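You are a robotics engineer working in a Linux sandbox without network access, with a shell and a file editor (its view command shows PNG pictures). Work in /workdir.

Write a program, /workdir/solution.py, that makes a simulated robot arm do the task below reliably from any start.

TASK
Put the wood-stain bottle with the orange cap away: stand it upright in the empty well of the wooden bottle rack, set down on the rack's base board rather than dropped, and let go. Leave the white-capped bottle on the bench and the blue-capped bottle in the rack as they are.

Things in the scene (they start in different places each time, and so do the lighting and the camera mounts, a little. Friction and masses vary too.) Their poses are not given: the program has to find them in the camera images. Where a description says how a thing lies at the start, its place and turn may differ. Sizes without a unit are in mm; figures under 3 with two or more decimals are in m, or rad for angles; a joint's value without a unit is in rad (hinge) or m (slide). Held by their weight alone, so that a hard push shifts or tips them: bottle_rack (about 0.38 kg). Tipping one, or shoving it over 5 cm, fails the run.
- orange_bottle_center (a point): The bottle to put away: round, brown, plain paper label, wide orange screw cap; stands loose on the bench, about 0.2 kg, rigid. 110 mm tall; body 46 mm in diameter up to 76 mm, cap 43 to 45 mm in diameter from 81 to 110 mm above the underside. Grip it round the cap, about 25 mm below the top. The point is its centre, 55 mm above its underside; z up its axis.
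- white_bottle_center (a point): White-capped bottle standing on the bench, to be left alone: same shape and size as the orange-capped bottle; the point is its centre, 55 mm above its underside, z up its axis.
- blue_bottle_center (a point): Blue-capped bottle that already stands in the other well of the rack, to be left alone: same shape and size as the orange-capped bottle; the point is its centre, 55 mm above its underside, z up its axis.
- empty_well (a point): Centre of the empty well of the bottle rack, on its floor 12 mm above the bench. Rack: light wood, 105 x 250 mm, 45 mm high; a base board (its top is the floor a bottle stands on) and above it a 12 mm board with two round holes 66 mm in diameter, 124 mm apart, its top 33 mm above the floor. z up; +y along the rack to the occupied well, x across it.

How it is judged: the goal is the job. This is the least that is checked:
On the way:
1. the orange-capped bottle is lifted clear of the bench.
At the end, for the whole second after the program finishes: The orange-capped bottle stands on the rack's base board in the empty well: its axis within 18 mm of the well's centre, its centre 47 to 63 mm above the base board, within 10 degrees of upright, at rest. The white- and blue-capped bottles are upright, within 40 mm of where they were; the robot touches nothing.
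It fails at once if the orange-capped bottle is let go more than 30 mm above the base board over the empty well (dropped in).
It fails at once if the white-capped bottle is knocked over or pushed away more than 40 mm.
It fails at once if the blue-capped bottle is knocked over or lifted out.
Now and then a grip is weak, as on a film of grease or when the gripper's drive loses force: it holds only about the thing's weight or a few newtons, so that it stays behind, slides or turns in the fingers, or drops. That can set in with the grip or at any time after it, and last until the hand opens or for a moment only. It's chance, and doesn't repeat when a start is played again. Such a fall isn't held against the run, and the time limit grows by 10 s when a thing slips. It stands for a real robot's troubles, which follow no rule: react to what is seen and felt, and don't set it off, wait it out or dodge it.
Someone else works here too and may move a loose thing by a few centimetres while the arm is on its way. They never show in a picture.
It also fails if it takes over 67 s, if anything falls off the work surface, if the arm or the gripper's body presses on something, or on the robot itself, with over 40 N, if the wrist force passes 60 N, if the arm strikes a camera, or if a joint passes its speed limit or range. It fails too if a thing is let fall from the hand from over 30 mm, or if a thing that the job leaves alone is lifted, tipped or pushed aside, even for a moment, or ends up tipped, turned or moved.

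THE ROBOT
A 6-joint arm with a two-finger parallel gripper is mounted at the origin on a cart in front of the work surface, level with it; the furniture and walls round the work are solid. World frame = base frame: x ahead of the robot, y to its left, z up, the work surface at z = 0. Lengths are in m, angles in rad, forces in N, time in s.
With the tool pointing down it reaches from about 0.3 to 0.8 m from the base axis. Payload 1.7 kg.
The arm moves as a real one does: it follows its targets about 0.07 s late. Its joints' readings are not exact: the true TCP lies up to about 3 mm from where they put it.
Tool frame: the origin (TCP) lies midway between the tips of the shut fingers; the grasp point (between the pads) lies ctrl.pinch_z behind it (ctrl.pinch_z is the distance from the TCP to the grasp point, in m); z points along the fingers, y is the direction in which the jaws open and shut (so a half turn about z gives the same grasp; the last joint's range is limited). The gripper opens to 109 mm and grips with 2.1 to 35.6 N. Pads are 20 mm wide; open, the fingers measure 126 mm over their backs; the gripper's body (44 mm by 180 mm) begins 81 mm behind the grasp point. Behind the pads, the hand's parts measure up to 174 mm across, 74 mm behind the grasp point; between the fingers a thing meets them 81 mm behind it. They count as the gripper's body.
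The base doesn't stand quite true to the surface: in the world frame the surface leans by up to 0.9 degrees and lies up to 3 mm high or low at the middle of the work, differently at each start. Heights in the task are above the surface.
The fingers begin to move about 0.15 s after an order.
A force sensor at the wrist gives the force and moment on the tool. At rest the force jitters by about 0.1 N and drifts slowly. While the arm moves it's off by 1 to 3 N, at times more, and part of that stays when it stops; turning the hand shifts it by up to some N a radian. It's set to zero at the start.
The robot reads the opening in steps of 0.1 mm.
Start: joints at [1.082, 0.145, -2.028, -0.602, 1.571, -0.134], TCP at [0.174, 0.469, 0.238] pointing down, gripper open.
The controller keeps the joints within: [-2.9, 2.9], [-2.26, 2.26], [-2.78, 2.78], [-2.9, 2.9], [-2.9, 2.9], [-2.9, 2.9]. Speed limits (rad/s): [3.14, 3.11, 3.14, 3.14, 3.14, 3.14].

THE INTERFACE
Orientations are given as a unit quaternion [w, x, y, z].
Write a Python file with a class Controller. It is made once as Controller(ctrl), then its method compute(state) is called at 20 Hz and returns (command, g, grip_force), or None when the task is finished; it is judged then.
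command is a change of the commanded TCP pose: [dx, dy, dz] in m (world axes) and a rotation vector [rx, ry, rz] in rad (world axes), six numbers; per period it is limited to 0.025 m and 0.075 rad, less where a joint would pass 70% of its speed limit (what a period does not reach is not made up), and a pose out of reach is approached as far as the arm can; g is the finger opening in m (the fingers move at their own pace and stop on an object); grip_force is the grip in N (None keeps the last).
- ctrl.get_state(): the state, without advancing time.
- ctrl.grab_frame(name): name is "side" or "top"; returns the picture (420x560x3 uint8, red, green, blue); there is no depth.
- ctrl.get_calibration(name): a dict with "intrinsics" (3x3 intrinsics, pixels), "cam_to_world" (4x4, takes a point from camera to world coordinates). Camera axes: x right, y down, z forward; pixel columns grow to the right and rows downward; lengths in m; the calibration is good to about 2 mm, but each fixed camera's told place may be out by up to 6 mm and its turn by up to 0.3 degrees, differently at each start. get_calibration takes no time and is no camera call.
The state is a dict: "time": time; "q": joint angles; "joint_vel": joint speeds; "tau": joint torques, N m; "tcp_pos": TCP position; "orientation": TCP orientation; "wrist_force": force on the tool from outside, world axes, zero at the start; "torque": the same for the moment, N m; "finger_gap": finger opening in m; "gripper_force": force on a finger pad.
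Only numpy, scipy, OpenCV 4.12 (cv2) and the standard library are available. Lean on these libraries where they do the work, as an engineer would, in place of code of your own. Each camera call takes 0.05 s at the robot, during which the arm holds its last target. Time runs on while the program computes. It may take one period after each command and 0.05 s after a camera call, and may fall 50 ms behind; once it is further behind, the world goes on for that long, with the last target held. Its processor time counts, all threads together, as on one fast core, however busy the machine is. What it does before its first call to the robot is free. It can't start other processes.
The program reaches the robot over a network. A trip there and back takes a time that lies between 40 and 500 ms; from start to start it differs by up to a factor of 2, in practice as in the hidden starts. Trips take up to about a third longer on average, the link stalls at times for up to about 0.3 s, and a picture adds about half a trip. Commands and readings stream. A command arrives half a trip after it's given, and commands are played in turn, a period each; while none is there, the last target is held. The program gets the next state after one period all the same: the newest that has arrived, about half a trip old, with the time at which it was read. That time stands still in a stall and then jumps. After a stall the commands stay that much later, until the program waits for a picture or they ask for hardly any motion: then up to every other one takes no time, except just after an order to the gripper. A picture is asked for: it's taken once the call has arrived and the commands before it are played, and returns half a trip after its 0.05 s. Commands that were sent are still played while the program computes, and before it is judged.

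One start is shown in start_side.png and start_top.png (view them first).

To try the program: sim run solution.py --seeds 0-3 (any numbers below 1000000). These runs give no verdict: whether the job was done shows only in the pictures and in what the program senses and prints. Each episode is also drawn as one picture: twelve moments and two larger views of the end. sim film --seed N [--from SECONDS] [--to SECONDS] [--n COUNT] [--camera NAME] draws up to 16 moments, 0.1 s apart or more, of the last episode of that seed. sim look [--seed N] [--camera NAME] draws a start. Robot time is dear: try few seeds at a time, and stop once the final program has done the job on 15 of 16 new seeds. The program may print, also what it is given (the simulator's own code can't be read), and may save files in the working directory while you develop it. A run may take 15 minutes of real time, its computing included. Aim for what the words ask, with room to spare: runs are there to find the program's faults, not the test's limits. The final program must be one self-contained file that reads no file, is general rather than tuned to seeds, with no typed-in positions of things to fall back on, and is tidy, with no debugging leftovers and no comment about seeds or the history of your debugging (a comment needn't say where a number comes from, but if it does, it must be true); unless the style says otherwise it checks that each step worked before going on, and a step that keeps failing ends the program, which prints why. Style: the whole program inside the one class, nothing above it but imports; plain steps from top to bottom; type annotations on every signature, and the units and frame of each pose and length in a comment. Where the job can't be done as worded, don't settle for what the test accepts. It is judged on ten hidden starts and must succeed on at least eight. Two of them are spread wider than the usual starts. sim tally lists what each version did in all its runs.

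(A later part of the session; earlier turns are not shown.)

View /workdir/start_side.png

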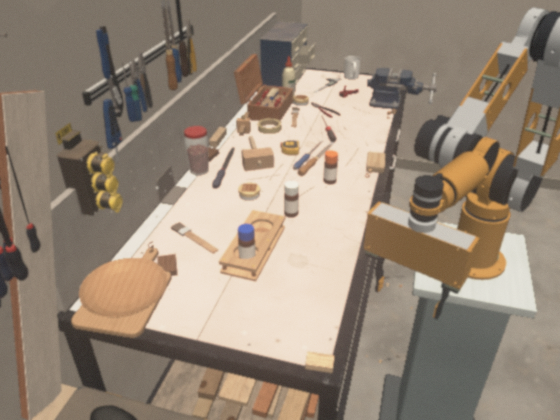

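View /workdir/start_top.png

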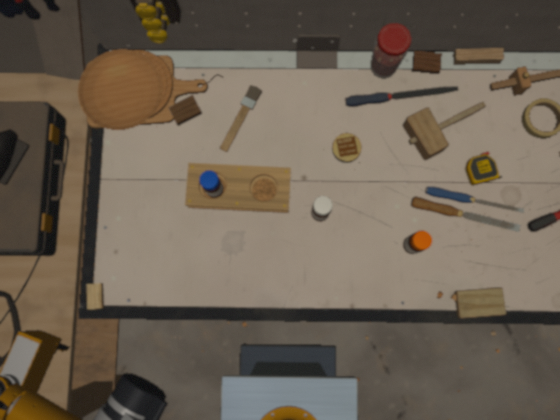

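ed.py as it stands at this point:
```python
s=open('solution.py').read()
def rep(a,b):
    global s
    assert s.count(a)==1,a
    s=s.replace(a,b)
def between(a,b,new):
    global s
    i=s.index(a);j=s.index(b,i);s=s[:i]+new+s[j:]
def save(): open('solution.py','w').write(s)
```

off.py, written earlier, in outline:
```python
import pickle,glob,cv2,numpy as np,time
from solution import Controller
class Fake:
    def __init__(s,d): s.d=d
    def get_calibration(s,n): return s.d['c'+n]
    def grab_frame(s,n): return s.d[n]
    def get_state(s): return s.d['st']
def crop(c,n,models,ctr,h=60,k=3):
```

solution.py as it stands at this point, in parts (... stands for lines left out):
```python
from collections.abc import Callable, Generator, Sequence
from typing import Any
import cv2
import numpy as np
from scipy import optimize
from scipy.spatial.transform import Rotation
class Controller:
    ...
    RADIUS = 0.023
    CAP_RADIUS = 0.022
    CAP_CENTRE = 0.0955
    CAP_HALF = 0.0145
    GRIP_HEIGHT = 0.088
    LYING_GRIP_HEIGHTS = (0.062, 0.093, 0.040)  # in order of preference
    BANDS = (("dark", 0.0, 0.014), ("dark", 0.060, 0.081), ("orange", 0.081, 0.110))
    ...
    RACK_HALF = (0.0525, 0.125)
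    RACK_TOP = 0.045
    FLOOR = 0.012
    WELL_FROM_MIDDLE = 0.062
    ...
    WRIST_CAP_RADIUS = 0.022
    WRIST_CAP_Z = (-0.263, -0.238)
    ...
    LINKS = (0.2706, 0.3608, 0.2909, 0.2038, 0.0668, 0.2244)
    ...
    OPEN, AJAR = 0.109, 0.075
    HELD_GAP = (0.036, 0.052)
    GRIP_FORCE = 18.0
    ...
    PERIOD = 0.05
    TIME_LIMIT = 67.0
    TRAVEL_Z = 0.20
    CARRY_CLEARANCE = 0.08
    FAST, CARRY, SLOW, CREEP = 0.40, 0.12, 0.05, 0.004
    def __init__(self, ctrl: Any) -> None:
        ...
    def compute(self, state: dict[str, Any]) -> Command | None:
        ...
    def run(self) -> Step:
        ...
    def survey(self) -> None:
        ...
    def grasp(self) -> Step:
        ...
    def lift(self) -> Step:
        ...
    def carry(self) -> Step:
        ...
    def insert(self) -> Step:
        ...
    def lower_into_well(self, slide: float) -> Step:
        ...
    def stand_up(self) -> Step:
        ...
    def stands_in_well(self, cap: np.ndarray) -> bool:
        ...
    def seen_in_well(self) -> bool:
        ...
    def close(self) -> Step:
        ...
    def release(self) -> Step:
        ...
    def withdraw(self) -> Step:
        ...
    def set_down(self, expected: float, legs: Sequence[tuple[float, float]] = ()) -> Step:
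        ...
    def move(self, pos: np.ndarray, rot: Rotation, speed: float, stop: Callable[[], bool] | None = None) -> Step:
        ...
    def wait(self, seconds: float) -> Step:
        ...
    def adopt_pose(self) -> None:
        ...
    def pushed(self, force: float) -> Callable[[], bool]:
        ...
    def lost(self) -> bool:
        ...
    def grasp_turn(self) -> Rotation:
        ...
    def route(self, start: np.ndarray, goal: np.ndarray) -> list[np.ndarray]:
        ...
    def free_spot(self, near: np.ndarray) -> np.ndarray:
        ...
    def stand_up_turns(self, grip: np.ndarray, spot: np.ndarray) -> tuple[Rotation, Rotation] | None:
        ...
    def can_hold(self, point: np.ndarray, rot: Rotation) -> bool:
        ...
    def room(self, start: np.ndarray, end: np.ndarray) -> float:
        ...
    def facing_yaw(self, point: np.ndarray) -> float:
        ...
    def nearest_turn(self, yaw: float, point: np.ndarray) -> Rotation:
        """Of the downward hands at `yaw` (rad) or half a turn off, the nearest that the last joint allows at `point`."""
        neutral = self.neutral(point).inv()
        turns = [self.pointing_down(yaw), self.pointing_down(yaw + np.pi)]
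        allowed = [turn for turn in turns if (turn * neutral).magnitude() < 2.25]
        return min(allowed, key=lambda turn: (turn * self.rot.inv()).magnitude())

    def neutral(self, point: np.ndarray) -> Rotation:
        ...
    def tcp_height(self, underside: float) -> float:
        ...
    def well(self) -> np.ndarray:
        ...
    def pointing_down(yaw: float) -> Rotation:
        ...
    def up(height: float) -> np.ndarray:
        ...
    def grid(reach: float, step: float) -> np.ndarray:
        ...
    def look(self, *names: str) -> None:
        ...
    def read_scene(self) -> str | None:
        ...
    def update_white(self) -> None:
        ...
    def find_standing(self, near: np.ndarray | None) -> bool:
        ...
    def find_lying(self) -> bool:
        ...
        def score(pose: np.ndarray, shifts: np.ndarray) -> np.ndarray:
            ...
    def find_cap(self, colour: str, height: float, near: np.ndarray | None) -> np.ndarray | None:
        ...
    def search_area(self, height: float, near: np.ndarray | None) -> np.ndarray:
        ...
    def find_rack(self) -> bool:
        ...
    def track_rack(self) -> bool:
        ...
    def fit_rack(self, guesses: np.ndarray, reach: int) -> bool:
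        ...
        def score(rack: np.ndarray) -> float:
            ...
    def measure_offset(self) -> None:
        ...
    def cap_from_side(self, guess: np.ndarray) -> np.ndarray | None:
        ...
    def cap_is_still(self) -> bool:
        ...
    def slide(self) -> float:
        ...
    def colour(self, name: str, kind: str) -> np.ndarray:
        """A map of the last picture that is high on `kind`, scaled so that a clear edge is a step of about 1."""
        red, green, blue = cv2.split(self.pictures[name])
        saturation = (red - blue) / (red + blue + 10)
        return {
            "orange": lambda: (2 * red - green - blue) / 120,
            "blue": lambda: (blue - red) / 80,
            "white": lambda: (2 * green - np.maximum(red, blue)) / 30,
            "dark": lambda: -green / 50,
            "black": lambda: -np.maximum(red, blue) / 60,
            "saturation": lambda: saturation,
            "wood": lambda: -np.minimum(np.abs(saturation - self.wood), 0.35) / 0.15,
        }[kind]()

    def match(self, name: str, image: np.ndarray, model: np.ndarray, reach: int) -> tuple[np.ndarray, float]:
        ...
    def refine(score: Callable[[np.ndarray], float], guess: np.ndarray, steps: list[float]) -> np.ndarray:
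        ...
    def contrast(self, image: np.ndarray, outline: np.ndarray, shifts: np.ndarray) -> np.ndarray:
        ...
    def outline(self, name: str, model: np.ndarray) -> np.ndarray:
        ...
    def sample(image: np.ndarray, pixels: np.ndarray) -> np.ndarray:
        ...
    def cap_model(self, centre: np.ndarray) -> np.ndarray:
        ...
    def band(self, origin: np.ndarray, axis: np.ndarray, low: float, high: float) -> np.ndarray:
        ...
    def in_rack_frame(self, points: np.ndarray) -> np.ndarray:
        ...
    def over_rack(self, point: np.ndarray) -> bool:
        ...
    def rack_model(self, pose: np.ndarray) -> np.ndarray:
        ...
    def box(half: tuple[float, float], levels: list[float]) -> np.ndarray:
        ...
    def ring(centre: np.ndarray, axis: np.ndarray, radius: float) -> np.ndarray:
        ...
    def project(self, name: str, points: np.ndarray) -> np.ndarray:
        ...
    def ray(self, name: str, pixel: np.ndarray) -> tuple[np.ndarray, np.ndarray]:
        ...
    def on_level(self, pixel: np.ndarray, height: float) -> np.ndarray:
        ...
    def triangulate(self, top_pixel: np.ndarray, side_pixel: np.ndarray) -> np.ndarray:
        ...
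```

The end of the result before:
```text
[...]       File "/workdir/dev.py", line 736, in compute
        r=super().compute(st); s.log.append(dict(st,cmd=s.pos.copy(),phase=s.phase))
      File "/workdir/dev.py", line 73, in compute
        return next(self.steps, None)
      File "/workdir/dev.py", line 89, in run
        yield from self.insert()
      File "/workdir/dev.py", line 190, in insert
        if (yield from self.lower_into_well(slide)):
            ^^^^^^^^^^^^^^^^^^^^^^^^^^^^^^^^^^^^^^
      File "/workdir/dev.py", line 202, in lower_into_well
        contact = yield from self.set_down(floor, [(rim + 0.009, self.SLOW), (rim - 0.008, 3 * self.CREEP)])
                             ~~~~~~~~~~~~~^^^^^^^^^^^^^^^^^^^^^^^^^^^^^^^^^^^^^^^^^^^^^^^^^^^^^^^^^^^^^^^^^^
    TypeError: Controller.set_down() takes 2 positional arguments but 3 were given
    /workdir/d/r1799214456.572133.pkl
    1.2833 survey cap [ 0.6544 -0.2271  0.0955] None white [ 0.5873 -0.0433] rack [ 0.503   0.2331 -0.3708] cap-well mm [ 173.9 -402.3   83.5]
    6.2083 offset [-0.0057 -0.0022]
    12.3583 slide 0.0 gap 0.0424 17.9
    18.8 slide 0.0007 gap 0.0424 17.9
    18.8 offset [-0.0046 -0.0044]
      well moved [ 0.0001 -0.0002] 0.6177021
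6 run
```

```bash
cd /workdir; sed -i 's/def set_down(s,e):/def set_down(s,e,*a):/; s/super().set_down(e)/super().set_down(e,*a)/' dbg.txt
cat > inj.txt <<'E'
B2=Controller
class Controller(B2):
    fired=0
    def mode(s):
        x=s.x0=getattr(s,'x0',None) or s.rack[0]
        return 'rim' if x<.47 else 'descent' if x<.52 else 'edge' if x<.6 else 'mid'
    def lower_into_well(s,sl):
        if s.mode()=='rim' and not s.fired:
            s.fired=99; print('INJECT rim'); yield from s.move(s.pos+[.012,.012,0],s.rot,.05)
        return (yield from super().lower_into_well(sl))
    def compute(s,st):
        r=super().compute(st)
        if r is None or s.fired>5 or s.opening>0: return r
        d=np.linalg.norm((s.pos-s.offset-s.well())[:2]); m=s.mode()
        if s.fired or (m=='descent' and d<.01 and s.pos[2]<.128) or (m=='edge' and d<.08) or (m=='mid' and d<.17):
            if not s.fired: print('INJECT',m,st['time'])
            s.fired+=1; return r[0],.052,r[2]
        return r
E
cat solution.py dbg.txt inj.txt > dev.py; sim run dev.py --seeds 2 | grep -v drawn | tee o.txt; grep -q Traceback o.txt || sim run dev.py --seeds 3,6,9
```

```bash
cd /workdir; wc solution.py; sed -n 1,345p solution.py
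```

```text
seed 2: ran (42.04 s, 0.34 s of it while the program computed)
  peaks (forces smoothed over 0.04 s; joint_speed as a share of its limit): {'wrist_N': 31.16, 'joint_speed': 0.48}; upsets: ['orange_bottle was moved 19 mm at 3.7 s']
  printed:
    /workdir/d/r1799214648.587451.pkl
    1.3417 survey cap [ 0.5312 -0.0951  0.0955] None white [0.4814 0.0078] rack [ 0.4539  0.3159 -0.3702] cap-well mm [  99.7 -353.2   83.5]
    5.8667 offset [-0.0041  0.0002]
    The bottle has been moved: stepping aside to look again.
    11.3333 offset [-0.0046  0.0002]
    17.5167 slide 0.0 gap 0.0424 18.0
    23.55 slide 0.0 gap 0.0424 18.0
    23.55 offset [-0.0042 -0.0011]
      well moved [0.0004 0.0004] 0.6223477
    INJECT rim
    26.3667 contact-expected 0.0371
    The bottle did not come to rest on the base board.
    29.85 slide 0.0 gap 0.0423 18.0
    29.85 offset [-0.0042 -0.0014]
      well moved [-0.0004 -0.0005] 0.6344673
    35.3833 contact-expected 0.0035
    40.2917 survey cap [0.4311 0.2545 0.1075] None white [0.4814 0.0078] rack [ 0.4538  0.316  -0.3686] cap-well mm [-0.4 -3.6 95.5]
    Done: the bottle stands in the well.
1 run
seed 3: ran (34.73 s, 0.35 s of it while the program computed)
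  peaks (forces smoothed over 0.04 s; joint_speed as a share of its limit): {'wrist_N': 20.37, 'joint_speed': 0.31}; upsets: ['orange_bottle was moved 25 mm at 4.0 s']
  printed:
    /workdir/d/r1799214694.051455.pkl
    1.3833 survey cap [ 0.4747 -0.2438  0.0955] None white [ 0.5309 -0.0503] rack [0.4906 0.1947 0.0747] cap-well mm [ -20.5 -376.7   83.5]
    6.6417 offset [-0.0008  0.0036]
    The bottle has been moved: stepping aside to look again.
    12.2417 offset [-0.0006  0.004 ]
    18.4917 slide 0.0 gap 0.0426 17.9
    24.2667 slide 0.0019 gap 0.0426 17.9
    24.2667 offset [-0.0002  0.0031]
      well moved [ 0.0001 -0.0002] 0.627667
    INJECT descent 25.3917
    26.625 contact-expected None
    The bottle slipped out on lowering.
    32.875 survey cap [0.4957 0.1281 0.1075] None white [ 0.5309 -0.0503] rack [0.4907 0.1945 0.0745] cap-well mm [ 0.5 -4.6 95.5]
    Done: the bottle stands in the well.
seed 6: ran (48.88 s, 0.52 s of it while the program computed)
  peaks (forces smoothed over 0.04 s; joint_speed as a share of its limit): {'wrist_N': 12.83, 'joint_speed': 0.43}
  printed:
    /workdir/d/r1799214694.046876.pkl
    1.4083 survey cap [ 0.3722 -0.2486  0.0955] None white [ 0.5927 -0.0911] rack [ 0.5866  0.2234 -0.1106] cap-well mm [-207.5 -410.4   83.5]
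    6.6417 offset [ 0.0007 -0.0002]
    12.6417 slide 0.0 gap 0.0438 16.2
    INJECT edge 16.0083
    The bottle slipped out above the rack.
    23.7583 survey cap [0.5514 0.1327 0.1405] None white [ 0.5927 -0.0911] rack [ 0.5867  0.2233 -0.1103] cap-well mm [-28.4 -29.  128.5]
    27.8083 offset [0.002  0.0001]
    33.1 slide 0.0016 gap 0.0424 18.2
    35.625 slide 0.0028 gap 0.0424 18.2
    35.625 offset [0.0018 0.0005]
      well moved [-0.0006  0.0012] 0.5738936
    41.9333 contact-expected -0.0004
    47.1167 survey cap [0.5804 0.1638 0.1075] None white [ 0.5927 -0.0911] rack [ 0.5866  0.2234 -0.1103] cap-well mm [ 0.6  2.  95.5]
    Done: the bottle stands in the well.
seed 9: ran (82.93 s, 0.75 s of it while the program computed)
  peaks (forces smoothed over 0.04 s; joint_speed as a share of its limit): {'wrist_N': 12.31, 'joint_speed': 0.45}; upsets: ['orange_bottle was moved 22 mm at 3.4 s']
  printed:
    /workdir/d/r1799214694.057962.pkl
    1.1667 survey cap [ 0.5347 -0.0606  0.0955] None white [ 0.4756 -0.003 ] rack [0.6637 0.3108 0.2409] cap-well mm [-143.8 -311.2   83.5]
    5.3083 offset [-0.0055 -0.0006]
    The bottle has been moved: stepping aside to look again.
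    10.4417 offset [-0.0052 -0.0013]
    The bottle slipped out on lifting.
    20.2 survey cap [ 0.5133 -0.0714  0.0955] None white [ 0.4756 -0.003 ] rack [0.6637 0.3109 0.2405] cap-well mm [-165.2 -322.1   83.5]
    24.575 offset [-0.005  -0.0011]
    30.425 slide 0.0007 gap 0.0423 17.9
    INJECT mid 32.5583
    The bottle slipped out on the way.
    38.8667 survey cap [0.6121 0.1106 0.0955] None white [ 0.4756 -0.0033] rack [0.6637 0.3109 0.241 ] cap-well mm [ -66.4 -140.    83.5]
    43.0333 offset [-0.0061 -0.0019]
    48.9417 slide 0.0226 gap 0.042 18.0
    The bottle slides in the fingers: setting it down to grip again.
    53.125 contact-expected 0.0016
    58.2833 survey cap [0.6109 0.1103 0.0955] None white [ 0.4756 -0.0033] rack [0.6638 0.3109 0.2416] cap-well mm [ -67.7 -140.4   83.5]
    62.4083 offset [-0.0061 -0.0017]
    68.25 slide 0.0 gap 0.0423 18.0
    71.5417 slide 0.0036 gap 0.0423 18.0
    71.5417 offset [-0.0069 -0.0019]
      well moved [0.0006 0.0002] 0.61426026
    78.775 contact-expected -0.0041
    Done: the side view shows the bottle in the well; no time for a full survey.
seed 3 drawn, picture: /workdir/pics/film_39_3.png
seed 6 drawn, picture: /workdir/pics/film_39_6.png
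seed 9 drawn, picture: /workdir/pics/film_39_9.png
3 run
```

```text
  726  4643 39737 solution.py
from collections.abc import Callable, Generator, Sequence
from typing import Any

import cv2
import numpy as np
from scipy import optimize
from scipy.spatial.transform import Rotation


class Controller:
    """Stands the orange-capped bottle in the empty well of the rack.

    Units are m, rad, N and s; px marks picture coordinates (column, row). Frames:
      world: the robot's base frame, as its joint readings give it.
      scene: the world as the top camera's calibration gives it, with the bench at z = 0.
             world = scene + self.offset, measured by finding the wrist in the top picture.
      tool:  origin at the TCP, z along the fingers, y along the jaws' travel.
    Each step is a generator that yields one command per period; `run` is the whole job.
    """

    Command = tuple[np.ndarray, float, float]
    Step = Generator[Command, None, Any]

    # Bottle: m, heights above its underside.
    RADIUS = 0.023
    CAP_RADIUS = 0.022
    CAP_CENTRE = 0.0955
    CAP_HALF = 0.0145
    GRIP_HEIGHT = 0.088
    LYING_GRIP_HEIGHTS = (0.062, 0.093, 0.040)  # in order of preference
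    BANDS = (("dark", 0.0, 0.014), ("dark", 0.060, 0.081), ("orange", 0.081, 0.110))
    # Rack: m, heights above the bench; half sizes across and along it.
    RACK_HALF = (0.0525, 0.125)
    RACK_TOP = 0.045
    FLOOR = 0.012
    WELL_FROM_MIDDLE = 0.062
    # Dark round cap on top of the wrist: its radius and its ends along z, in m, tool frame.
    WRIST_CAP_RADIUS = 0.022
    WRIST_CAP_Z = (-0.263, -0.238)
    # Arm, m: shoulder height, upper arm, forearm, wrist link, sideways offset, wrist to TCP.
    LINKS = (0.2706, 0.3608, 0.2909, 0.2038, 0.0668, 0.2244)
    # Gripper: openings in m, force in N.
    OPEN, AJAR = 0.109, 0.075
    HELD_GAP = (0.036, 0.052)
    GRIP_FORCE = 18.0
    # Motion: s; m above the bench; m/s.
    PERIOD = 0.05
    TIME_LIMIT = 67.0
    TRAVEL_Z = 0.20
    CARRY_CLEARANCE = 0.08
    FAST, CARRY, SLOW, CREEP = 0.40, 0.12, 0.05, 0.004

    def __init__(self, ctrl: Any) -> None:
        self.ctrl = ctrl
        self.state: dict[str, Any] = {}
        self.cameras = {name: ctrl.get_calibration(name) for name in ("top", "side")}
        self.shift = {name: np.zeros(2) for name in self.cameras}  # px, aligns a camera with the scene frame
        self.pictures: dict[str, np.ndarray] = {}
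        self.offset = np.zeros(3)  # m, world minus scene
        self.pos, self.rot = np.zeros(3), Rotation.identity()  # commanded TCP pose: m, world
        self.opening = self.OPEN  # m, commanded
        self.cap = self.white = self.blue = None  # centres of the three caps: m, scene
        self.lying = None  # unit vector from underside to cap if the bottle has fallen over: scene
        self.cap_pixel = None  # orange cap in the side picture of the last survey: px
        self.rack = None  # x, y of its middle (m) and yaw (rad): scene
        self.wood = 0.0  # colour saturation of the rack in the top picture
        self.in_hand = np.zeros(3)  # from the TCP to the held cap when gripped: m, world axes
        self.steps = self.run()

    def compute(self, state: dict[str, Any]) -> Command | None:
        self.state = state
        try:
            return next(self.steps, None)
        except RuntimeError as reason:
            print(f"Stopped: {reason}")
            return None

    # ------------------------------------------------------------------ the job

    def run(self) -> Step:
        """Survey, pick, carry, insert; after a mishap start over from what the cameras show."""
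        self.adopt_pose()
        parked = (self.pos.copy(), self.rot)  # m, world; here the arm hides nothing on the bench
        self.survey()
        for _ in range(6):
            if self.lying is not None:
                yield from self.stand_up()
            elif (yield from self.grasp()) and (yield from self.lift()) and (yield from self.carry()):
                yield from self.insert()
            yield from self.withdraw()
            if self.state["time"] > self.TIME_LIMIT - 9.0 and self.seen_in_well():
                print("Done: the side view shows the bottle in the well; no time for a full survey.")
                return
            yield from self.move(*parked, self.FAST)
            self.survey()
            if self.stands_in_well(self.cap):
                print("Done: the bottle stands in the well.")
                return
        raise RuntimeError("the bottle is not in the well after six attempts")

    def survey(self) -> None:
        """Locate the bottles and the rack, with the arm out of the way."""
        for _ in range(3):
            self.look("top", "side")
            missing = self.read_scene()
            if missing is None:
                return
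        raise RuntimeError(f"cannot find the {missing}")

    def grasp(self) -> Step:
        """Close the fingers round the cap of the standing bottle; True if it is held."""
        for _ in range(3):
            rot = self.grasp_turn()
            above = self.cap + self.up(0.05)  # m, scene
            yield from self.move(above + self.offset + self.up(0.02), rot, self.FAST)
            yield from self.move(above + self.offset, rot, self.SLOW)
            yield from self.wait(0.15)
            self.look("top", "side")
            self.measure_offset()
            if self.cap_is_still():
                break
            print("The bottle has been moved: stepping aside to look again.")
            yield from self.move(self.pos + [0.0, -0.15, 0.03], rot, self.FAST)
            self.look("side", "top")
            if not self.find_standing(self.cap):
                return False
        else:
            return False
        self.update_white()
        rot = self.grasp_turn()
        tcp = self.cap + self.up(self.GRIP_HEIGHT - self.CAP_CENTRE - self.ctrl.pinch_z)  # m, scene
        yield from self.move(above + self.offset, rot, self.SLOW)
        if not (yield from self.move(tcp + self.offset, rot, self.SLOW, self.pushed(6.0))):
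            print("The fingers met something on the way down.")
            return False
        self.look("side")
        if not self.cap_is_still():
            print("The bottle is no longer midway between the fingers.")
            return False
        self.in_hand = self.cap_from_side(self.cap) - tcp
        return (yield from self.close())

    def lift(self) -> Step:
        """Raise the bottle to carrying height; put it back if it slides. True if it came along."""
        start = self.pos.copy()  # m, world
        height = max(self.tcp_height(self.CARRY_CLEARANCE), start[2] + 0.035)  # m, world
        yield from self.move(np.r_[start[:2], height], self.rot, 1.5 * self.SLOW, self.lost)
        yield from self.wait(0.15)
        self.look("side")
        if self.lost():
            print("The bottle slipped out on lifting.")
            return False
        slide = self.slide()  # m
        if slide > 0.008:
            print("The bottle slides in the fingers: setting it down to grip again.")
            yield from self.set_down(start[2] + slide)
            return False
        return True

    def carry(self) -> Step:
        """Take the bottle round the other two to above the well; True if it is still held."""
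        goal = np.r_[self.well()[:2], self.pos[2]]  # m, scene
        rot = self.nearest_turn(self.facing_yaw(goal), goal)
        for point in self.route(self.pos - self.offset, goal):
            if not (yield from self.move(point + self.offset, rot, self.CARRY, self.lost)):
                print("The bottle slipped out on the way.")
                return False
        return True

    def insert(self) -> Step:
        """Line up with the well and lower the bottle into it; lift it and look again if it catches."""
        hover = self.pos[2]  # m, world
        for _ in range(5):
            yield from self.wait(0.15)
            self.look("top", "side")
            if self.lost():
                print("The bottle slipped out above the rack.")
                return
            slide = self.slide()  # m
            self.measure_offset()
            if not self.track_rack():
                print("The rack does not show clearly.")
                continue
            goal = np.r_[(self.well() + self.offset)[:2], hover]  # m, world
            moved = np.linalg.norm(goal - self.pos) > 0.012
            yield from self.move(goal, self.rot, self.SLOW)
            if moved:
                print("The rack has been moved.")
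                continue
            if (yield from self.lower_into_well(slide)):
                return
            if self.lost():
                print("The bottle slipped out on lowering.")
                return
            print("The bottle did not come to rest on the base board.")
            yield from self.move(goal, self.rot, self.SLOW)
        raise RuntimeError("cannot get the bottle into the well")

    def lower_into_well(self, slide: float) -> Step:
        """Lower the bottle, which hangs `slide` (m) low, slowly past the rim; True if the base board bears it."""
        rim, floor = self.tcp_height(self.RACK_TOP) + slide, self.tcp_height(self.FLOOR) + slide  # TCP: m, world
        contact = yield from self.set_down(floor, [(rim + 0.009, self.SLOW), (rim - 0.008, 3 * self.CREEP)])
        if self.lost():
            return False
        # A bottle that slides in the fingers touches down early or unfelt; then the side view decides.
        return (contact is not None and contact < floor + 0.012) or self.seen_in_well()

    def stand_up(self) -> Step:
        """Grip the fallen bottle with a leaning hand, turn it upright and stand it on the bench."""
        ground = self.free_spot(self.cap)  # m, scene
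        for height in self.LYING_GRIP_HEIGHTS:
            grip, spot = self.cap + (height - self.CAP_CENTRE) * self.lying, ground + self.up(height)  # m, scene
            turns = self.stand_up_turns(grip, spot)
            if turns is not None:
                break
        else:
            raise RuntimeError("the bottle has fallen where the hand cannot take it safely")
        take, put = turns
        start = grip + self.offset + take.apply(self.up(self.ctrl.pinch_z)) + self.up(0.003)  # TCP: m, world
        end = spot + self.offset + put.apply(self.up(self.ctrl.pinch_z))  # TCP: m, world
        self.opening = self.AJAR
        yield from self.move(np.r_[start[:2], self.TRAVEL_Z], self.neutral(start), self.FAST)
        yield from self.move(np.r_[start[:2], 0.15], take, self.CARRY)
        yield from self.move(start + self.up(0.045), take, 0.5 * self.FAST)
        yield from self.wait(0.6)
        if not (yield from self.move(start, take, 0.4 * self.SLOW, self.pushed(5.0))):
            print("The fingers met something beside the fallen bottle.")
            return
        if not (yield from self.close()):
            return
        for pos, rot in ((np.r_[start[:2], self.TRAVEL_Z], take), (np.r_[end[:2], self.TRAVEL_Z], put),
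                         (end + self.up(0.025), put)):
            if not (yield from self.move(pos, rot, 0.5 * self.FAST, self.lost)):
                print("The bottle slipped out while being stood up.")
                return
        yield from self.set_down(end[2])

    def stands_in_well(self, cap: np.ndarray) -> bool:
        """Whether `cap` (m, scene) is where the cap of a bottle upright in the well must be."""
        error = cap - self.well() - self.up(self.CAP_CENTRE)  # m, scene
        return bool(np.linalg.norm(error[:2]) < 0.015 and abs(error[2]) < 0.015)

    def seen_in_well(self) -> bool:
        """The same check from the side view alone, which works with the hand still above the rack."""
        self.look("side")
        cap = self.cap_from_side(self.well() + self.up(self.CAP_CENTRE))  # m, scene
        return cap is not None and self.stands_in_well(cap)

    # ------------------------------------------------------------------ hand and arm

    def close(self) -> Step:
        """Shut the fingers; True if they grip something of the bottle's width firmly."""
        self.opening = 0.0
        for _ in range(40):
            yield from self.wait(self.PERIOD)
            if self.state["gripper_force"] > 0.6 * self.GRIP_FORCE and not self.lost():
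                return True
        print("No firm grip on the bottle.")
        return False

    def release(self) -> Step:
        """Open the fingers clear of the cap."""
        self.opening = self.AJAR
        for _ in range(60):
            yield from self.wait(self.PERIOD)
            if self.state["finger_gap"] > 0.06:
                return
        raise RuntimeError("the gripper does not open")

    def withdraw(self) -> Step:
        """Open the hand, take it straight up clear of all bottles, and straighten it if it leans."""
        if self.opening == 0.0 and self.state["finger_gap"] > 0.01:
            yield from self.release()
        yield from self.move(np.r_[self.pos[:2], self.TRAVEL_Z], self.rot, 0.5 * self.FAST)
        self.opening = self.OPEN
        if self.rot.apply(self.up(1))[2] > -0.99:
            yield from self.move(self.pos, self.neutral(self.pos), self.FAST)

    def set_down(self, expected: float, legs: Sequence[tuple[float, float]] = ()) -> Step:
        """Lower the bottle by feel, first along `legs` (TCP height in m, world; speed in m/s).

        `expected` and the result are the TCP's height at contact (m, world); None if no contact was felt.
        """
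        pushed = self.pushed(4.0)
        for height, speed in (*legs, (expected + 0.009, self.SLOW), (expected - 0.016, self.CREEP)):
            goal = np.r_[self.pos[:2], min(height, self.pos[2])]  # m, world
            yield from self.move(goal, self.rot, speed, lambda: pushed() or self.lost())
            if self.lost():
                return None
            if pushed():
                contact = self.state["tcp_pos"][2]
                yield from self.move(np.r_[self.pos[:2], contact], self.rot, self.SLOW)
                return contact
        return None

    def move(self, pos: np.ndarray, rot: Rotation, speed: float, stop: Callable[[], bool] | None = None) -> Step:
        """Go straight to a TCP pose (m, world) at `speed` (m/s); False if `stop` cut the move short."""
        travel = np.r_[pos - self.pos, (rot * self.rot.inv()).as_rotvec()]  # m and rad, world
        duration = max(np.linalg.norm(travel[:3]) / speed, np.linalg.norm(travel[3:]) / 1.1)  # s
        ramp = np.hanning(10 if speed > self.SLOW else 5)[1:-1]
        shares = np.convolve(np.ones(int(duration / self.PERIOD) + 1), ramp)
        for share in shares / shares.sum():
            if stop is not None and stop():
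                return False
            self.pos = self.pos + share * travel[:3]
            self.rot = Rotation.from_rotvec(share * travel[3:]) * self.rot
            yield share * travel, self.opening, self.GRIP_FORCE
        return True

    def wait(self, seconds: float) -> Step:
        for _ in range(round(seconds / self.PERIOD)):
            yield np.zeros(6), self.opening, self.GRIP_FORCE

    def adopt_pose(self) -> None:
        """Count further moves from the pose that the resting arm reports, if it fell short of its commands."""
        pos = np.array(self.state["tcp_pos"])  # m, world
        rot = Rotation.from_quat(self.state["orientation"], scalar_first=True)
        if np.linalg.norm(pos - self.pos) > 0.003 or (rot * self.rot.inv()).magnitude() > 0.02:
            self.pos, self.rot = pos, rot

    def pushed(self, force: float) -> Callable[[], bool]:
        """A test for the upward force on the tool having grown by `force` (N) from now."""
        limit = self.state["wrist_force"][2] + force
        return lambda: bool(self.state["wrist_force"][2] > limit)

    def lost(self) -> bool:
        return not self.HELD_GAP[0] < self.state["finger_gap"] < self.HELD_GAP[1]

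    # ------------------------------------------------------------------ planning

    def grasp_turn(self) -> Rotation:
        """A downward hand whose fingers clear the other bottles and leave the cap in the side view."""
        turns = np.radians(np.arange(-50, 51, 5))
        yaws = self.facing_yaw(self.cap) + turns  # rad, world
        spans = 0.06 * np.c_[np.sin(yaws), -np.cos(yaws), 0 * yaws]  # cap to open finger: m, scene
        room = np.array([self.room(self.cap - span, self.cap + span) for span in spans])  # m
        return self.nearest_turn(yaws[np.argmax(np.minimum(room, 0.075) - 0.01 * np.abs(turns))], self.cap)

    def route(self, start: np.ndarray, goal: np.ndarray) -> list[np.ndarray]:
        """Waypoints to `goal` (m, scene) with the least detour that keeps clear of the other bottles."""
        needed = min(0.09, self.room(start, start) - 0.004, self.room(goal, goal) - 0.004)  # m
        if self.room(start, goal) >= needed:
            return [goal]
        vias = (start + goal) / 2 + np.c_[self.grid(0.3, 0.02), np.zeros(31 * 31)]  # m, scene
        for via in sorted(vias, key=lambda p: np.linalg.norm(p - start) + np.linalg.norm(p - goal)):
```

```bash
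cd /workdir; python - <<'E'
from ed import *
rep('''                print("Done: the bottle stands in the well.")
                return
''','''                error = np.hypot(*(self.cap - self.well())[:2])  # m
                print(f"Done: the bottle stands in the well, {1000 * error:.0f} mm from its centre.")
                return
            if self.lying is None and self.over_rack(self.cap) and self.cap[2] < self.RACK_TOP + self.GRIP_HEIGHT:
                raise RuntimeError("the bottle is wedged aslant in the well; pulling it out would lift the rack")
''')
rep('''"""Of the downward hands at `yaw` (rad) or half a turn off, the nearest that the last joint allows at `point`."""''','''"""The downward hand at `yaw` (rad, world), or half a turn off, that suits the arm at `point` (m, scene)."""''')
rep("# orange cap in the side picture of the last survey: px","# where the side camera saw the orange cap when it was last located: px")
rep("np.c_[self.grid(0.3, 0.02), np.zeros(31 * 31)]","np.insert(self.grid(0.3, 0.02), 2, 0.0, axis=1)")
rep("""    def lost(self) -> bool:
""",'''    def lost(self) -> bool:
        """Whether the finger gap says that the bottle is not between the pads."""
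''')
between("    # Motion: s;","\n    def __init__","""    # Motion.
    PERIOD = 0.05  # s
    TIME_LIMIT = 67.0  # s
    TRAVEL_Z = 0.20  # TCP height that clears all bottles: m, world
    CARRY_CLEARANCE = 0.08  # height of the carried bottle's underside: m, scene
    FAST, CARRY, SLOW, CREEP = 0.40, 0.12, 0.05, 0.004  # m/s
""")
save()
E
cat > off3.py <<'E'
from off import *
rng=np.random.default_rng(0);E=[]
for f in sorted(glob.glob('d/r*')):
    P=pickle.load(open(f,'rb'))[1]
    k=Fake(P[0]);c=Controller(k);c.survey();r0=c.rack.copy();w=c.well()
    k.d=[d for d in P if d['n']==('top','side') and d['st']['tcp_pos'][0]>.25][-1];c.look('top')
    for i in range(6):
        c.rack=r0+rng.uniform(-1,1,3)*[.035,.035,.25];ok=c.track_rack();E.append(np.linalg.norm(c.well()-w) if ok else 9)
print('rack retrack',len(E),np.sort(E)[-5:])
E=[]
for f in sorted(glob.glob('d/p*.pkl')):
    d=pickle.load(open(f,'rb'));c=Controller(Fake(d));c.survey();ref=np.r_[c.cap,c.white,c.well()]
    for i in range(6):
        g=rng.uniform(.65,1.25)*rng.uniform(.92,1.08,3);h=rng.uniform(0,.2)
        e=dict(d,**{n:np.clip(d[n]*g*(1-h)+h*170+rng.normal(0,3,d[n].shape),0,255) for n in('top','side')})
        b=Controller(Fake(e));b.look('top','side');m=b.read_scene()
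        err=9 if m else abs(np.r_[b.cap,b.white,b.well()]-ref).max();E.append(err)
        if err>.003: print(f,g,h,m,err)
print('lighting',len(E),np.sort(E)[-8:])
E
python off3.py; awk 'length>120' solution.py
```

```text
rack retrack 66 [0.001  0.0011 0.0013 0.0013 0.0014]
d/p1799187710.81.pkl [0.7137 0.6166 0.63  ] 0.07317244303542543 orange-capped bottle 9
lighting 96 [0.0009 0.001  0.001  0.0012 0.0013 0.0014 0.0015 9.    ]
```

```bash
cd /workdir; sed -i 's|(2 \* red - green - blue) / 120|(2 * red - green - blue) / 95|' solution.py; python off3.py; md5sum solution.py; sim run solution.py --seeds 100-103
```

```text
rack retrack 66 [0.001  0.0011 0.0013 0.0013 0.0014]
lighting 96 [0.0009 0.001  0.001  0.001  0.0012 0.0013 0.0014 0.0015]
47f40c2389df8ac1662bdb13d4a16cc2  solution.py
seed 100: ran (29.63 s, 0.38 s of it while the program computed)
  peaks (forces smoothed over 0.04 s; joint_speed as a share of its limit): {'wrist_N': 10.57, 'joint_speed': 0.43}
  printed:
    Done: the bottle stands in the well, 1 mm from its centre.
seed 101: ran (30.3 s, 0.33 s of it while the program computed)
  peaks (forces smoothed over 0.04 s; joint_speed as a share of its limit): {'wrist_N': 11.83, 'joint_speed': 0.44}
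  printed:
    Done: the bottle stands in the well, 3 mm from its centre.
seed 102: ran (29.66 s, 0.36 s of it while the program computed)
  peaks (forces smoothed over 0.04 s; joint_speed as a share of its limit): {'wrist_N': 12.72, 'joint_speed': 0.44}; upsets: ['orange_bottle was moved 26 mm at 2.9 s']
  printed:
    The bottle has been moved: stepping aside to look again.
    Done: the bottle stands in the well, 2 mm from its centre.
seed 103: ran (33.76 s, 0.33 s of it while the program computed)
  peaks (forces smoothed over 0.04 s; joint_speed as a share of its limit): {'wrist_N': 14.88, 'joint_speed': 0.44}; upsets: ['orange_bottle was moved 18 mm at 3.4 s']
  printed:
    The bottle has been moved: stepping aside to look again.
    Done: the bottle stands in the well, 0 mm from its centre.
seed 100 drawn, picture: /workdir/pics/film_43_100.png
seed 101 drawn, picture: /workdir/pics/film_43_101.png
seed 102 drawn, picture: /workdir/pics/film_43_102.png
seed 103 drawn, picture: /workdir/pics/film_43_103.png
4 run
```

```bash
cd /workdir; sim run solution.py --seeds 104-109 | grep -v drawn
```

View /workdir/pics/film_43_103.png

```text
seed 104: ran (27.51 s, 0.38 s of it while the program computed)
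  peaks (forces smoothed over 0.04 s; joint_speed as a share of its limit): {'wrist_N': 11.89, 'joint_speed': 0.44}
  printed:
    Done: the bottle stands in the well, 3 mm from its centre.
seed 105: ran (34.0 s, 0.38 s of it while the program computed)
  peaks (forces smoothed over 0.04 s; joint_speed as a share of its limit): {'wrist_N': 12.33, 'joint_speed': 0.44}; upsets: ['orange_bottle was moved 29 mm at 3.6 s']
  printed:
    The bottle has been moved: stepping aside to look again.
    Done: the bottle stands in the well, 2 mm from its centre.
seed 106: ran (28.66 s, 0.34 s of it while the program computed)
  peaks (forces smoothed over 0.04 s; joint_speed as a share of its limit): {'wrist_N': 13.73, 'joint_speed': 0.44}
  printed:
    Done: the bottle stands in the well, 3 mm from its centre.
seed 107: ran (33.82 s, 0.32 s of it while the program computed)
  peaks (forces smoothed over 0.04 s; joint_speed as a share of its limit): {'wrist_N': 14.4, 'joint_speed': 0.43}
  printed:
    Done: the bottle stands in the well, 2 mm from its centre.
seed 108: ran (33.41 s, 0.32 s of it while the program computed)
  peaks (forces smoothed over 0.04 s; joint_speed as a share of its limit): {'wrist_N': 16.3, 'joint_speed': 0.45}; upsets: ['orange_bottle was moved 27 mm at 3.4 s']
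  printed:
    The bottle has been moved: stepping aside to look again.
    Done: the bottle stands in the well, 1 mm from its centre.
seed 109: ran (28.76 s, 0.31 s of it while the program computed)
  peaks (forces smoothed over 0.04 s; joint_speed as a share of its limit): {'wrist_N': 10.84, 'joint_speed': 0.44}
  printed:
    Done: the bottle stands in the well, 2 mm from its centre.
6 run
```

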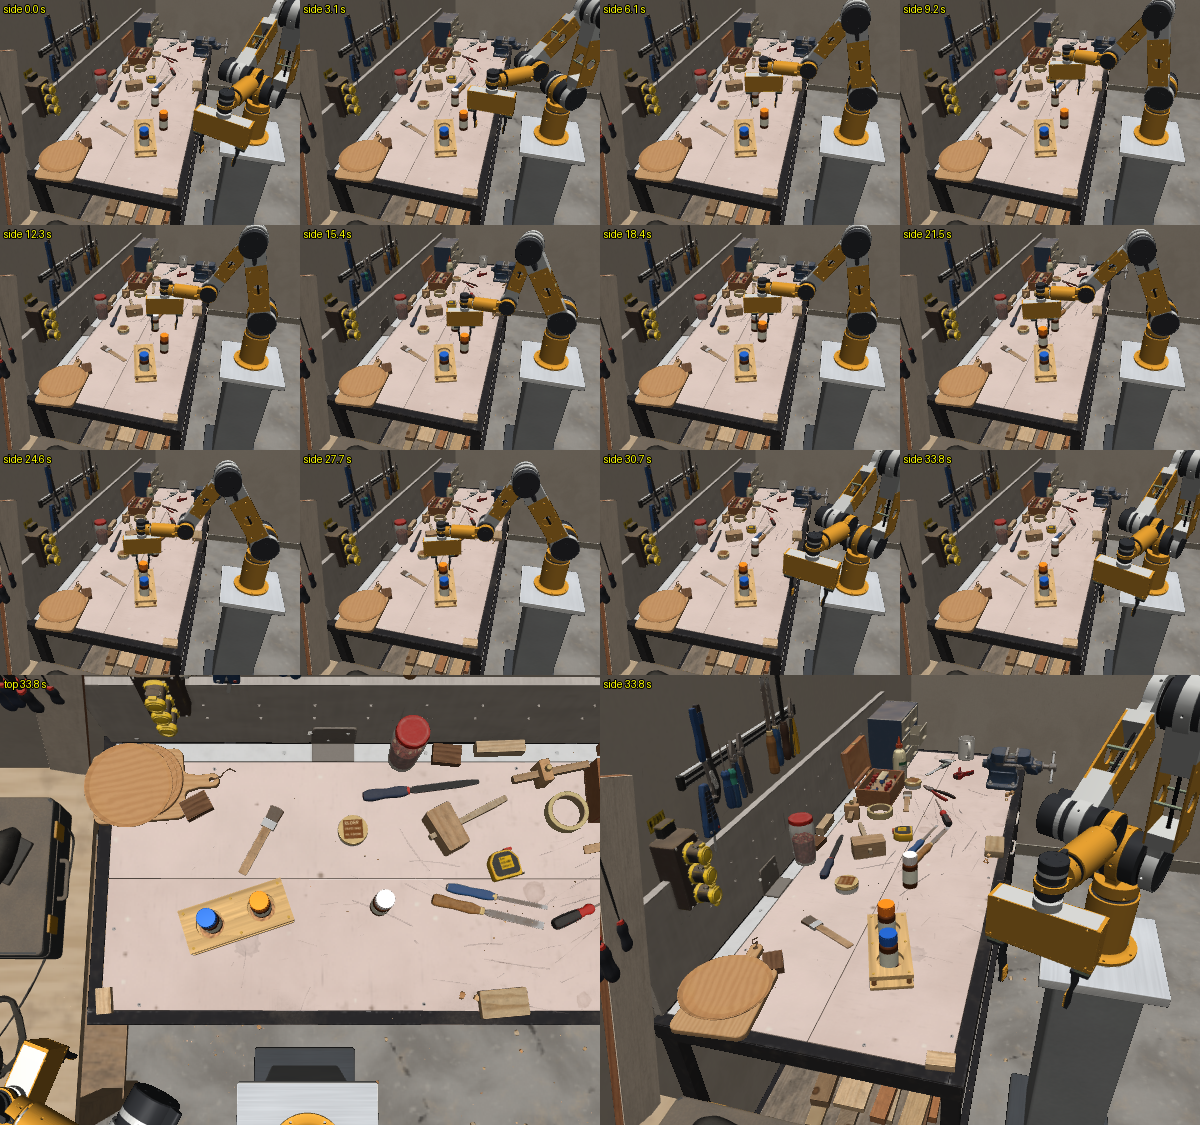

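```bash
cd /workdir; sim run solution.py --seeds 110-115 | grep -v drawn; python - <<'E'
import glob,cv2,numpy as np
I=[]
for s in range(100,116):
    a=cv2.imread(glob.glob(f'pics/film_*_{s}.png')[0])
    st=cv2.resize(a[60:185,85:205],(240,250),interpolation=cv2.INTER_CUBIC)
    t=np.hstack([st,a[795:1045,770:1010]]);cv2.putText(t,str(s),(4,18),0,.6,(0,255,255),2);I.append(t)
cv2.imwrite('z.png',np.vstack([np.hstack(I[i:i+4]) for i in range(0,16,4)]))
E
sim tally; md5sum solution.py
```

View /workdir/z.png

```text
seed 110: ran (28.42 s, 0.32 s of it while the program computed)
  peaks (forces smoothed over 0.04 s; joint_speed as a share of its limit): {'wrist_N': 11.63, 'joint_speed': 0.43}
  printed:
    Done: the bottle stands in the well, 3 mm from its centre.
seed 111: ran (29.12 s, 0.35 s of it while the program computed)
  peaks (forces smoothed over 0.04 s; joint_speed as a share of its limit): {'wrist_N': 11.89, 'joint_speed': 0.44}
  printed:
    Done: the bottle stands in the well, 2 mm from its centre.
seed 112: ran (27.02 s, 0.32 s of it while the program computed)
  peaks (forces smoothed over 0.04 s; joint_speed as a share of its limit): {'wrist_N': 17.15, 'joint_speed': 0.46}
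  printed:
    Done: the bottle stands in the well, 3 mm from its centre.
seed 113: ran (24.46 s, 0.33 s of it while the program computed)
  peaks (forces smoothed over 0.04 s; joint_speed as a share of its limit): {'wrist_N': 11.9, 'joint_speed': 0.44}
  printed:
    Done: the bottle stands in the well, 1 mm from its centre.
seed 114: ran (28.22 s, 0.28 s of it while the program computed)
  peaks (forces smoothed over 0.04 s; joint_speed as a share of its limit): {'wrist_N': 16.43, 'joint_speed': 0.44}
  printed:
    Done: the bottle stands in the well, 1 mm from its centre.
seed 115: ran (30.72 s, 0.32 s of it while the program computed)
  peaks (forces smoothed over 0.04 s; joint_speed as a share of its limit): {'wrist_N': 13.91, 'joint_speed': 0.43}
  printed:
    Done: the bottle stands in the well, 4 mm from its centre.
6 run
version 1, probe.py: 2 runs, on seeds 0-1; peak wrist force 0 N, highest fall 0 mm, largest shift of a thing to be left alone 0 mm
version 2, probe.py: 14 runs, on seeds 2-15; peak wrist force 0 N, highest fall 0 mm, largest shift of a thing to be left alone 0 mm
version 3, probe2.py: 1 runs, on seeds 0; peak wrist force 2 N, highest fall 0 mm, largest shift of a thing to be left alone 0 mm
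version 4, dev.py: 4 runs, on seeds 0-3; peak wrist force 25 N, highest fall 0 mm, largest shift of a thing to be left alone 0 mm
version 5, dev.py: 4 runs, on seeds 5,7,10,14; peak wrist force 10 N, highest fall 16 mm, largest shift of a thing to be left alone 0 mm
version 6, dev.py: 4 runs, on seeds 4,10-11,15; peak wrist force 14 N, highest fall 28 mm, largest shift of a thing to be left alone 30 mm
version 7, dev.py: 6 runs, on seeds 2-3,6,9,20-21; peak wrist force 7 N, highest fall 0 mm, largest shift of a thing to be left alone 0 mm
version 8, dev.py: 4 runs, on seeds 2-3,6,9; peak wrist force 31 N, highest fall 45 mm, largest shift of a thing to be left alone 0 mm
version 9, solution.py as it stands: 16 runs, on seeds 100-115; peak wrist force 17 N, highest fall 0 mm, largest shift of a thing to be left alone 0 mm
47f40c2389df8ac1662bdb13d4a16cc2  solution.py
```

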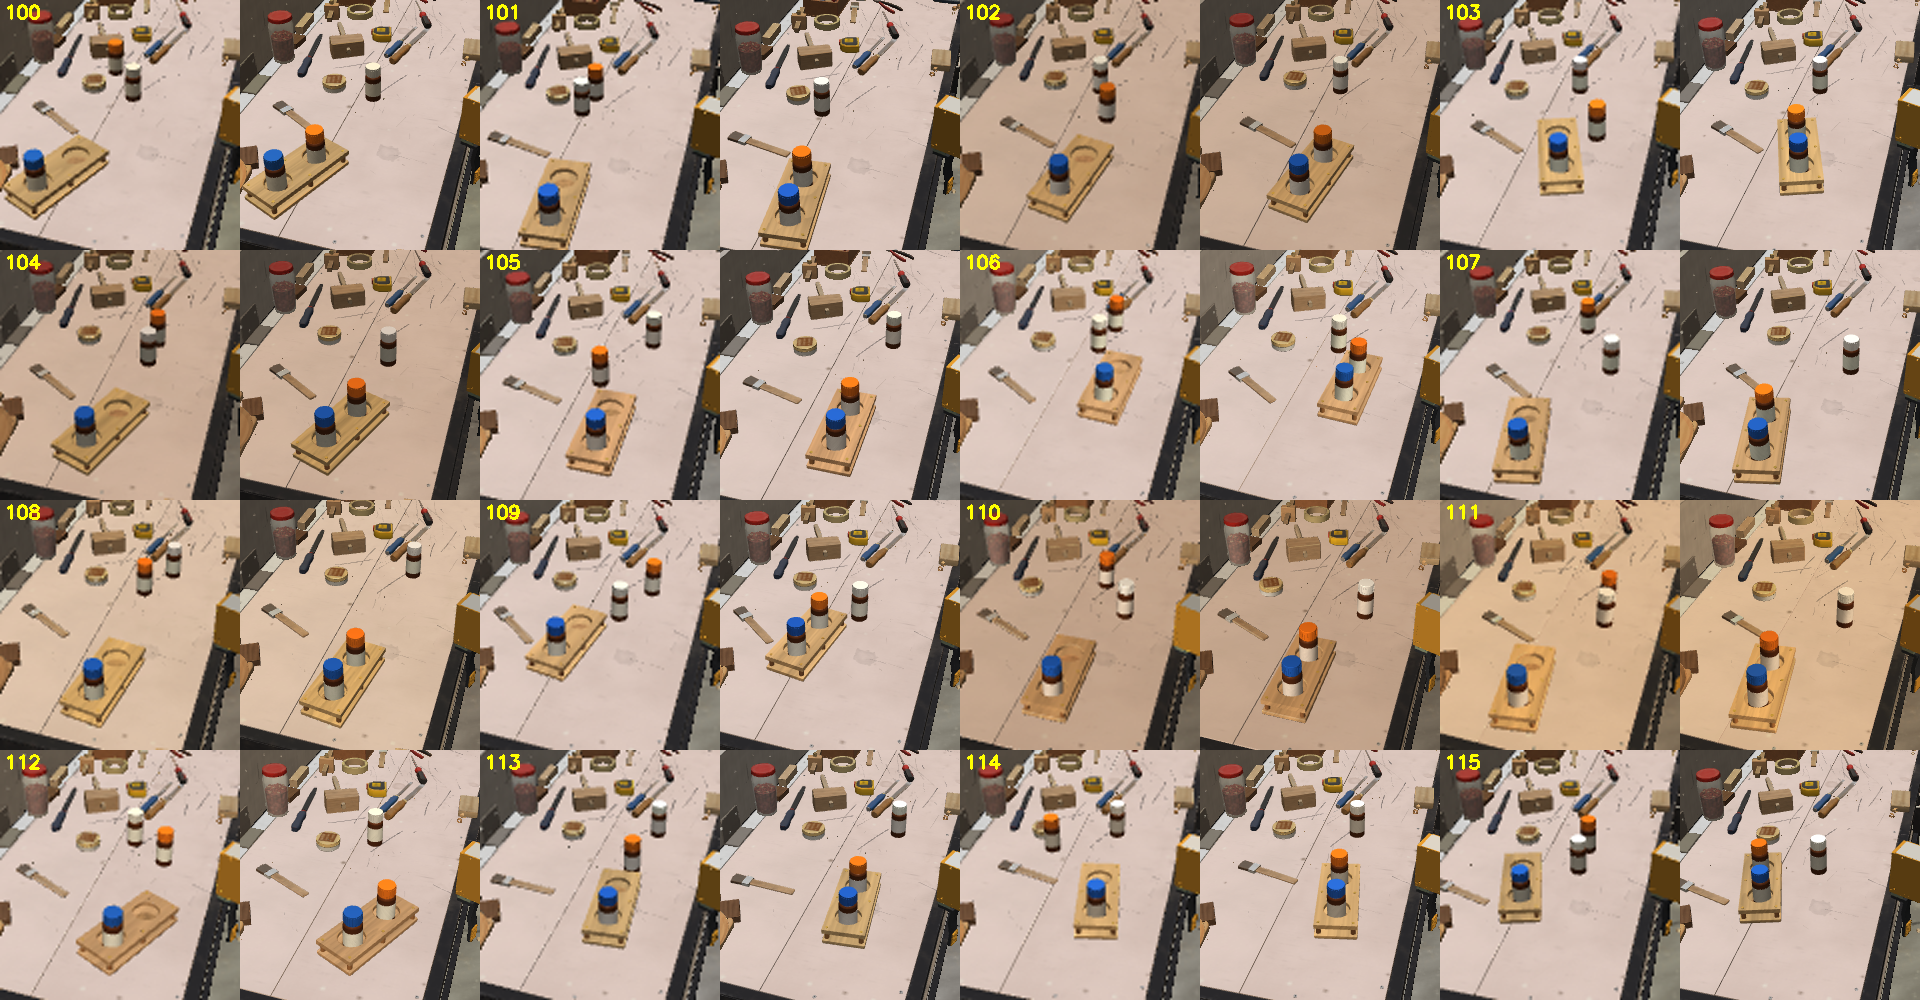

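```bash
cd /workdir; python - <<'E'
from off import *
I=[]
for f in sorted(glob.glob('d/r179918867*')):
    P=[d for d in pickle.load(open(f,'rb'))[1] if d['st']['tcp_pos'][0]<.25][:3];print(f)
    I+=[cv2.resize(d['top'][70:270,150:450],(600,400),interpolation=cv2.INTER_CUBIC) for d in P]
sheet(I,3)
E
```

View /workdir/z.png

```text
d/r1799188675.998756.pkl
d/r1799188676.149438.pkl
d/r1799188676.292965.pkl
d/r1799188676.347658.pkl
```

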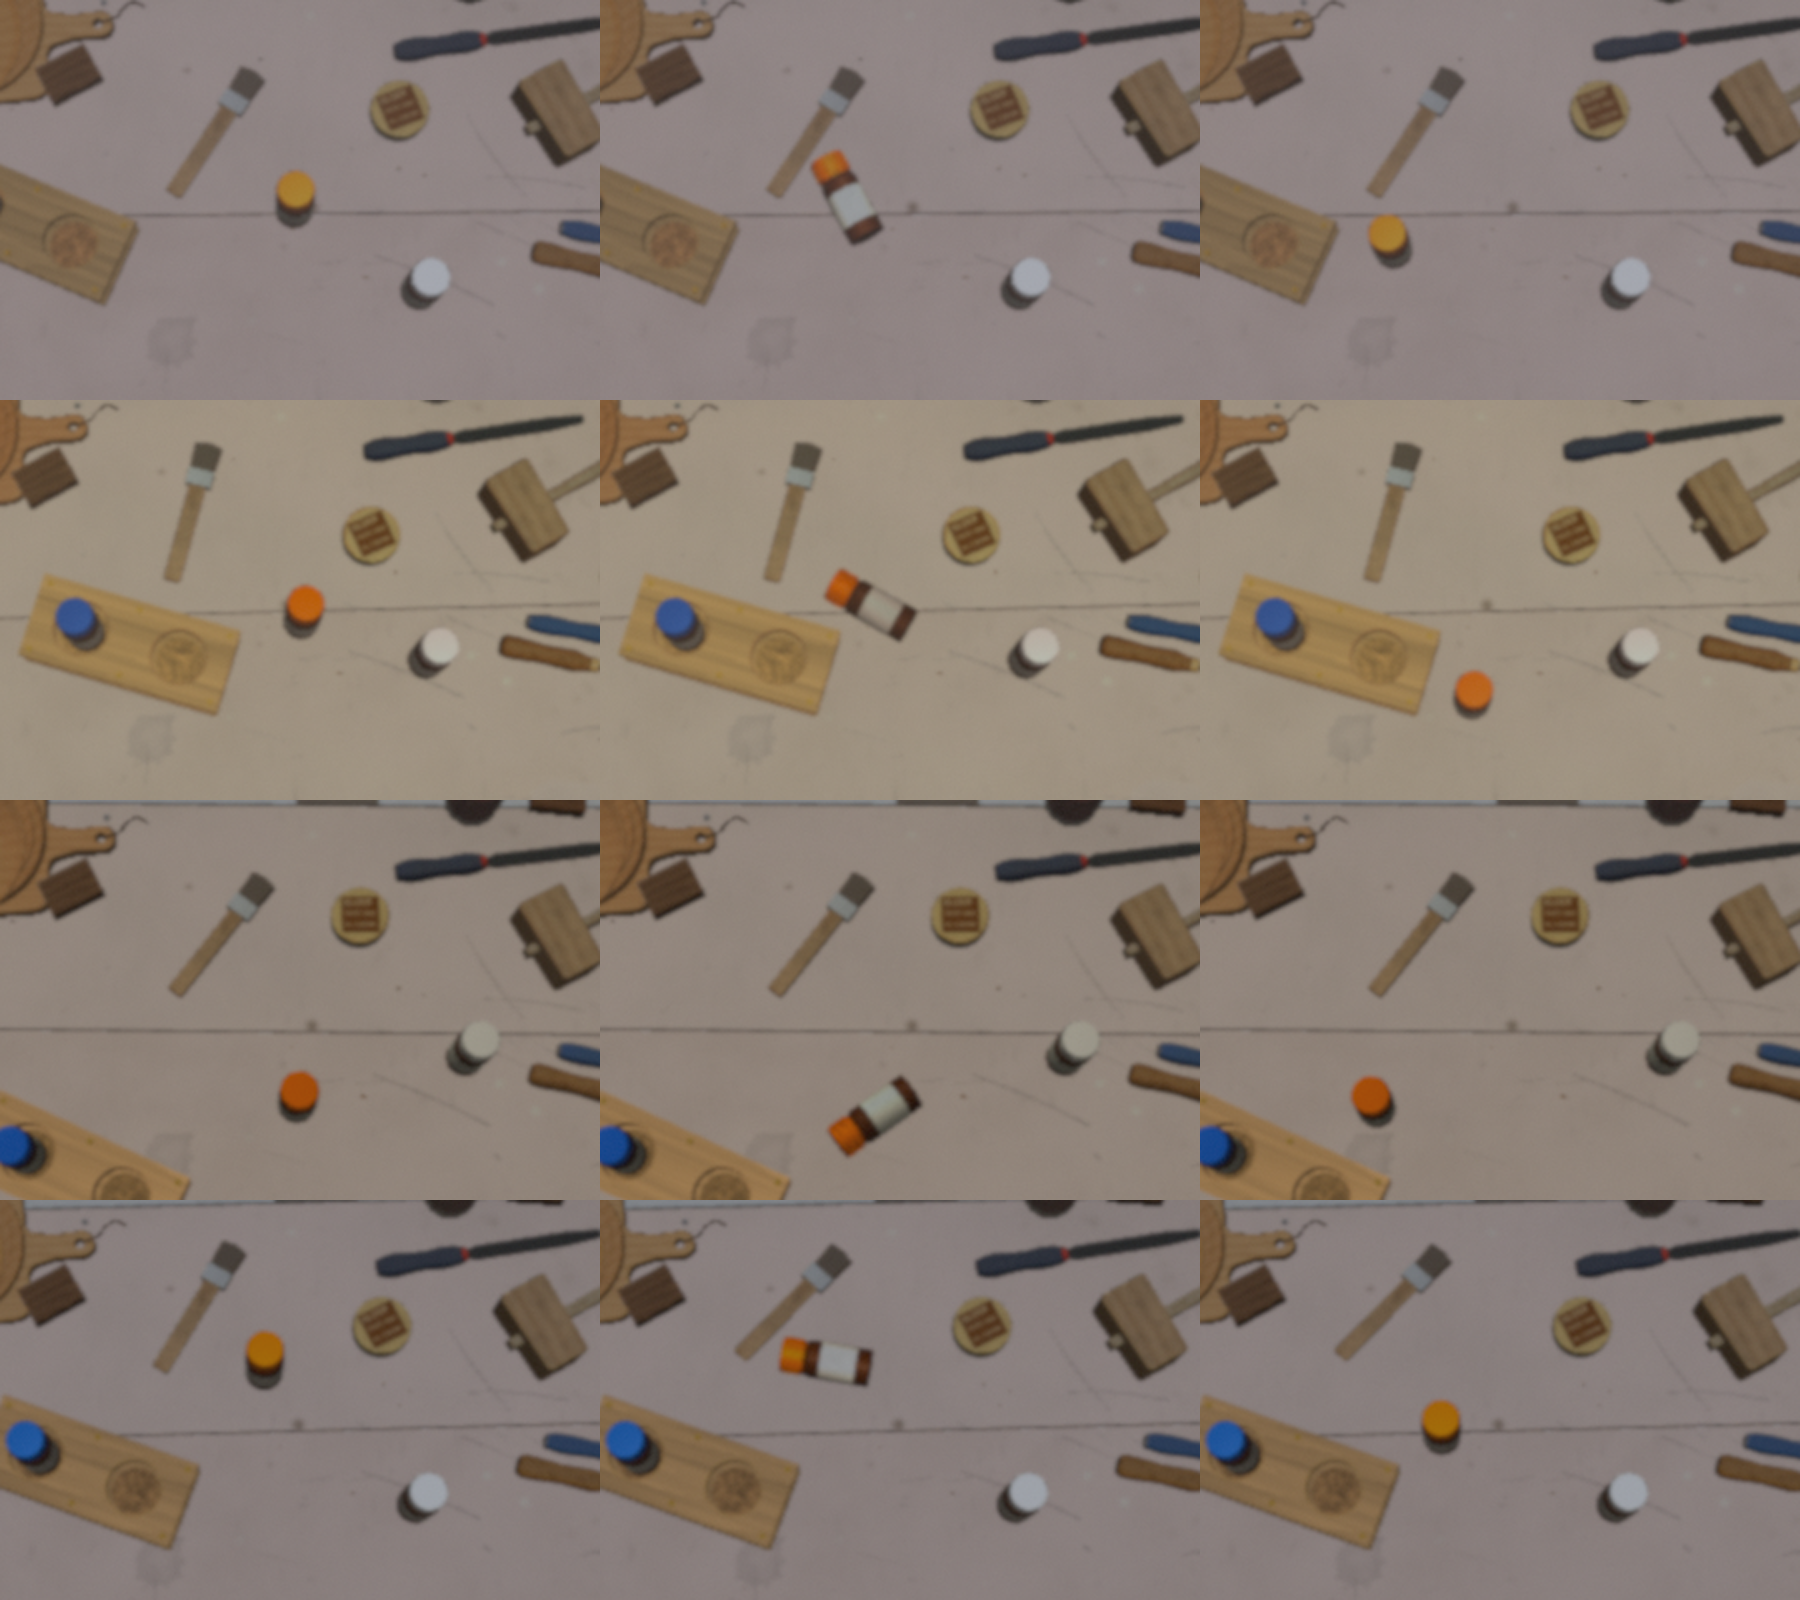

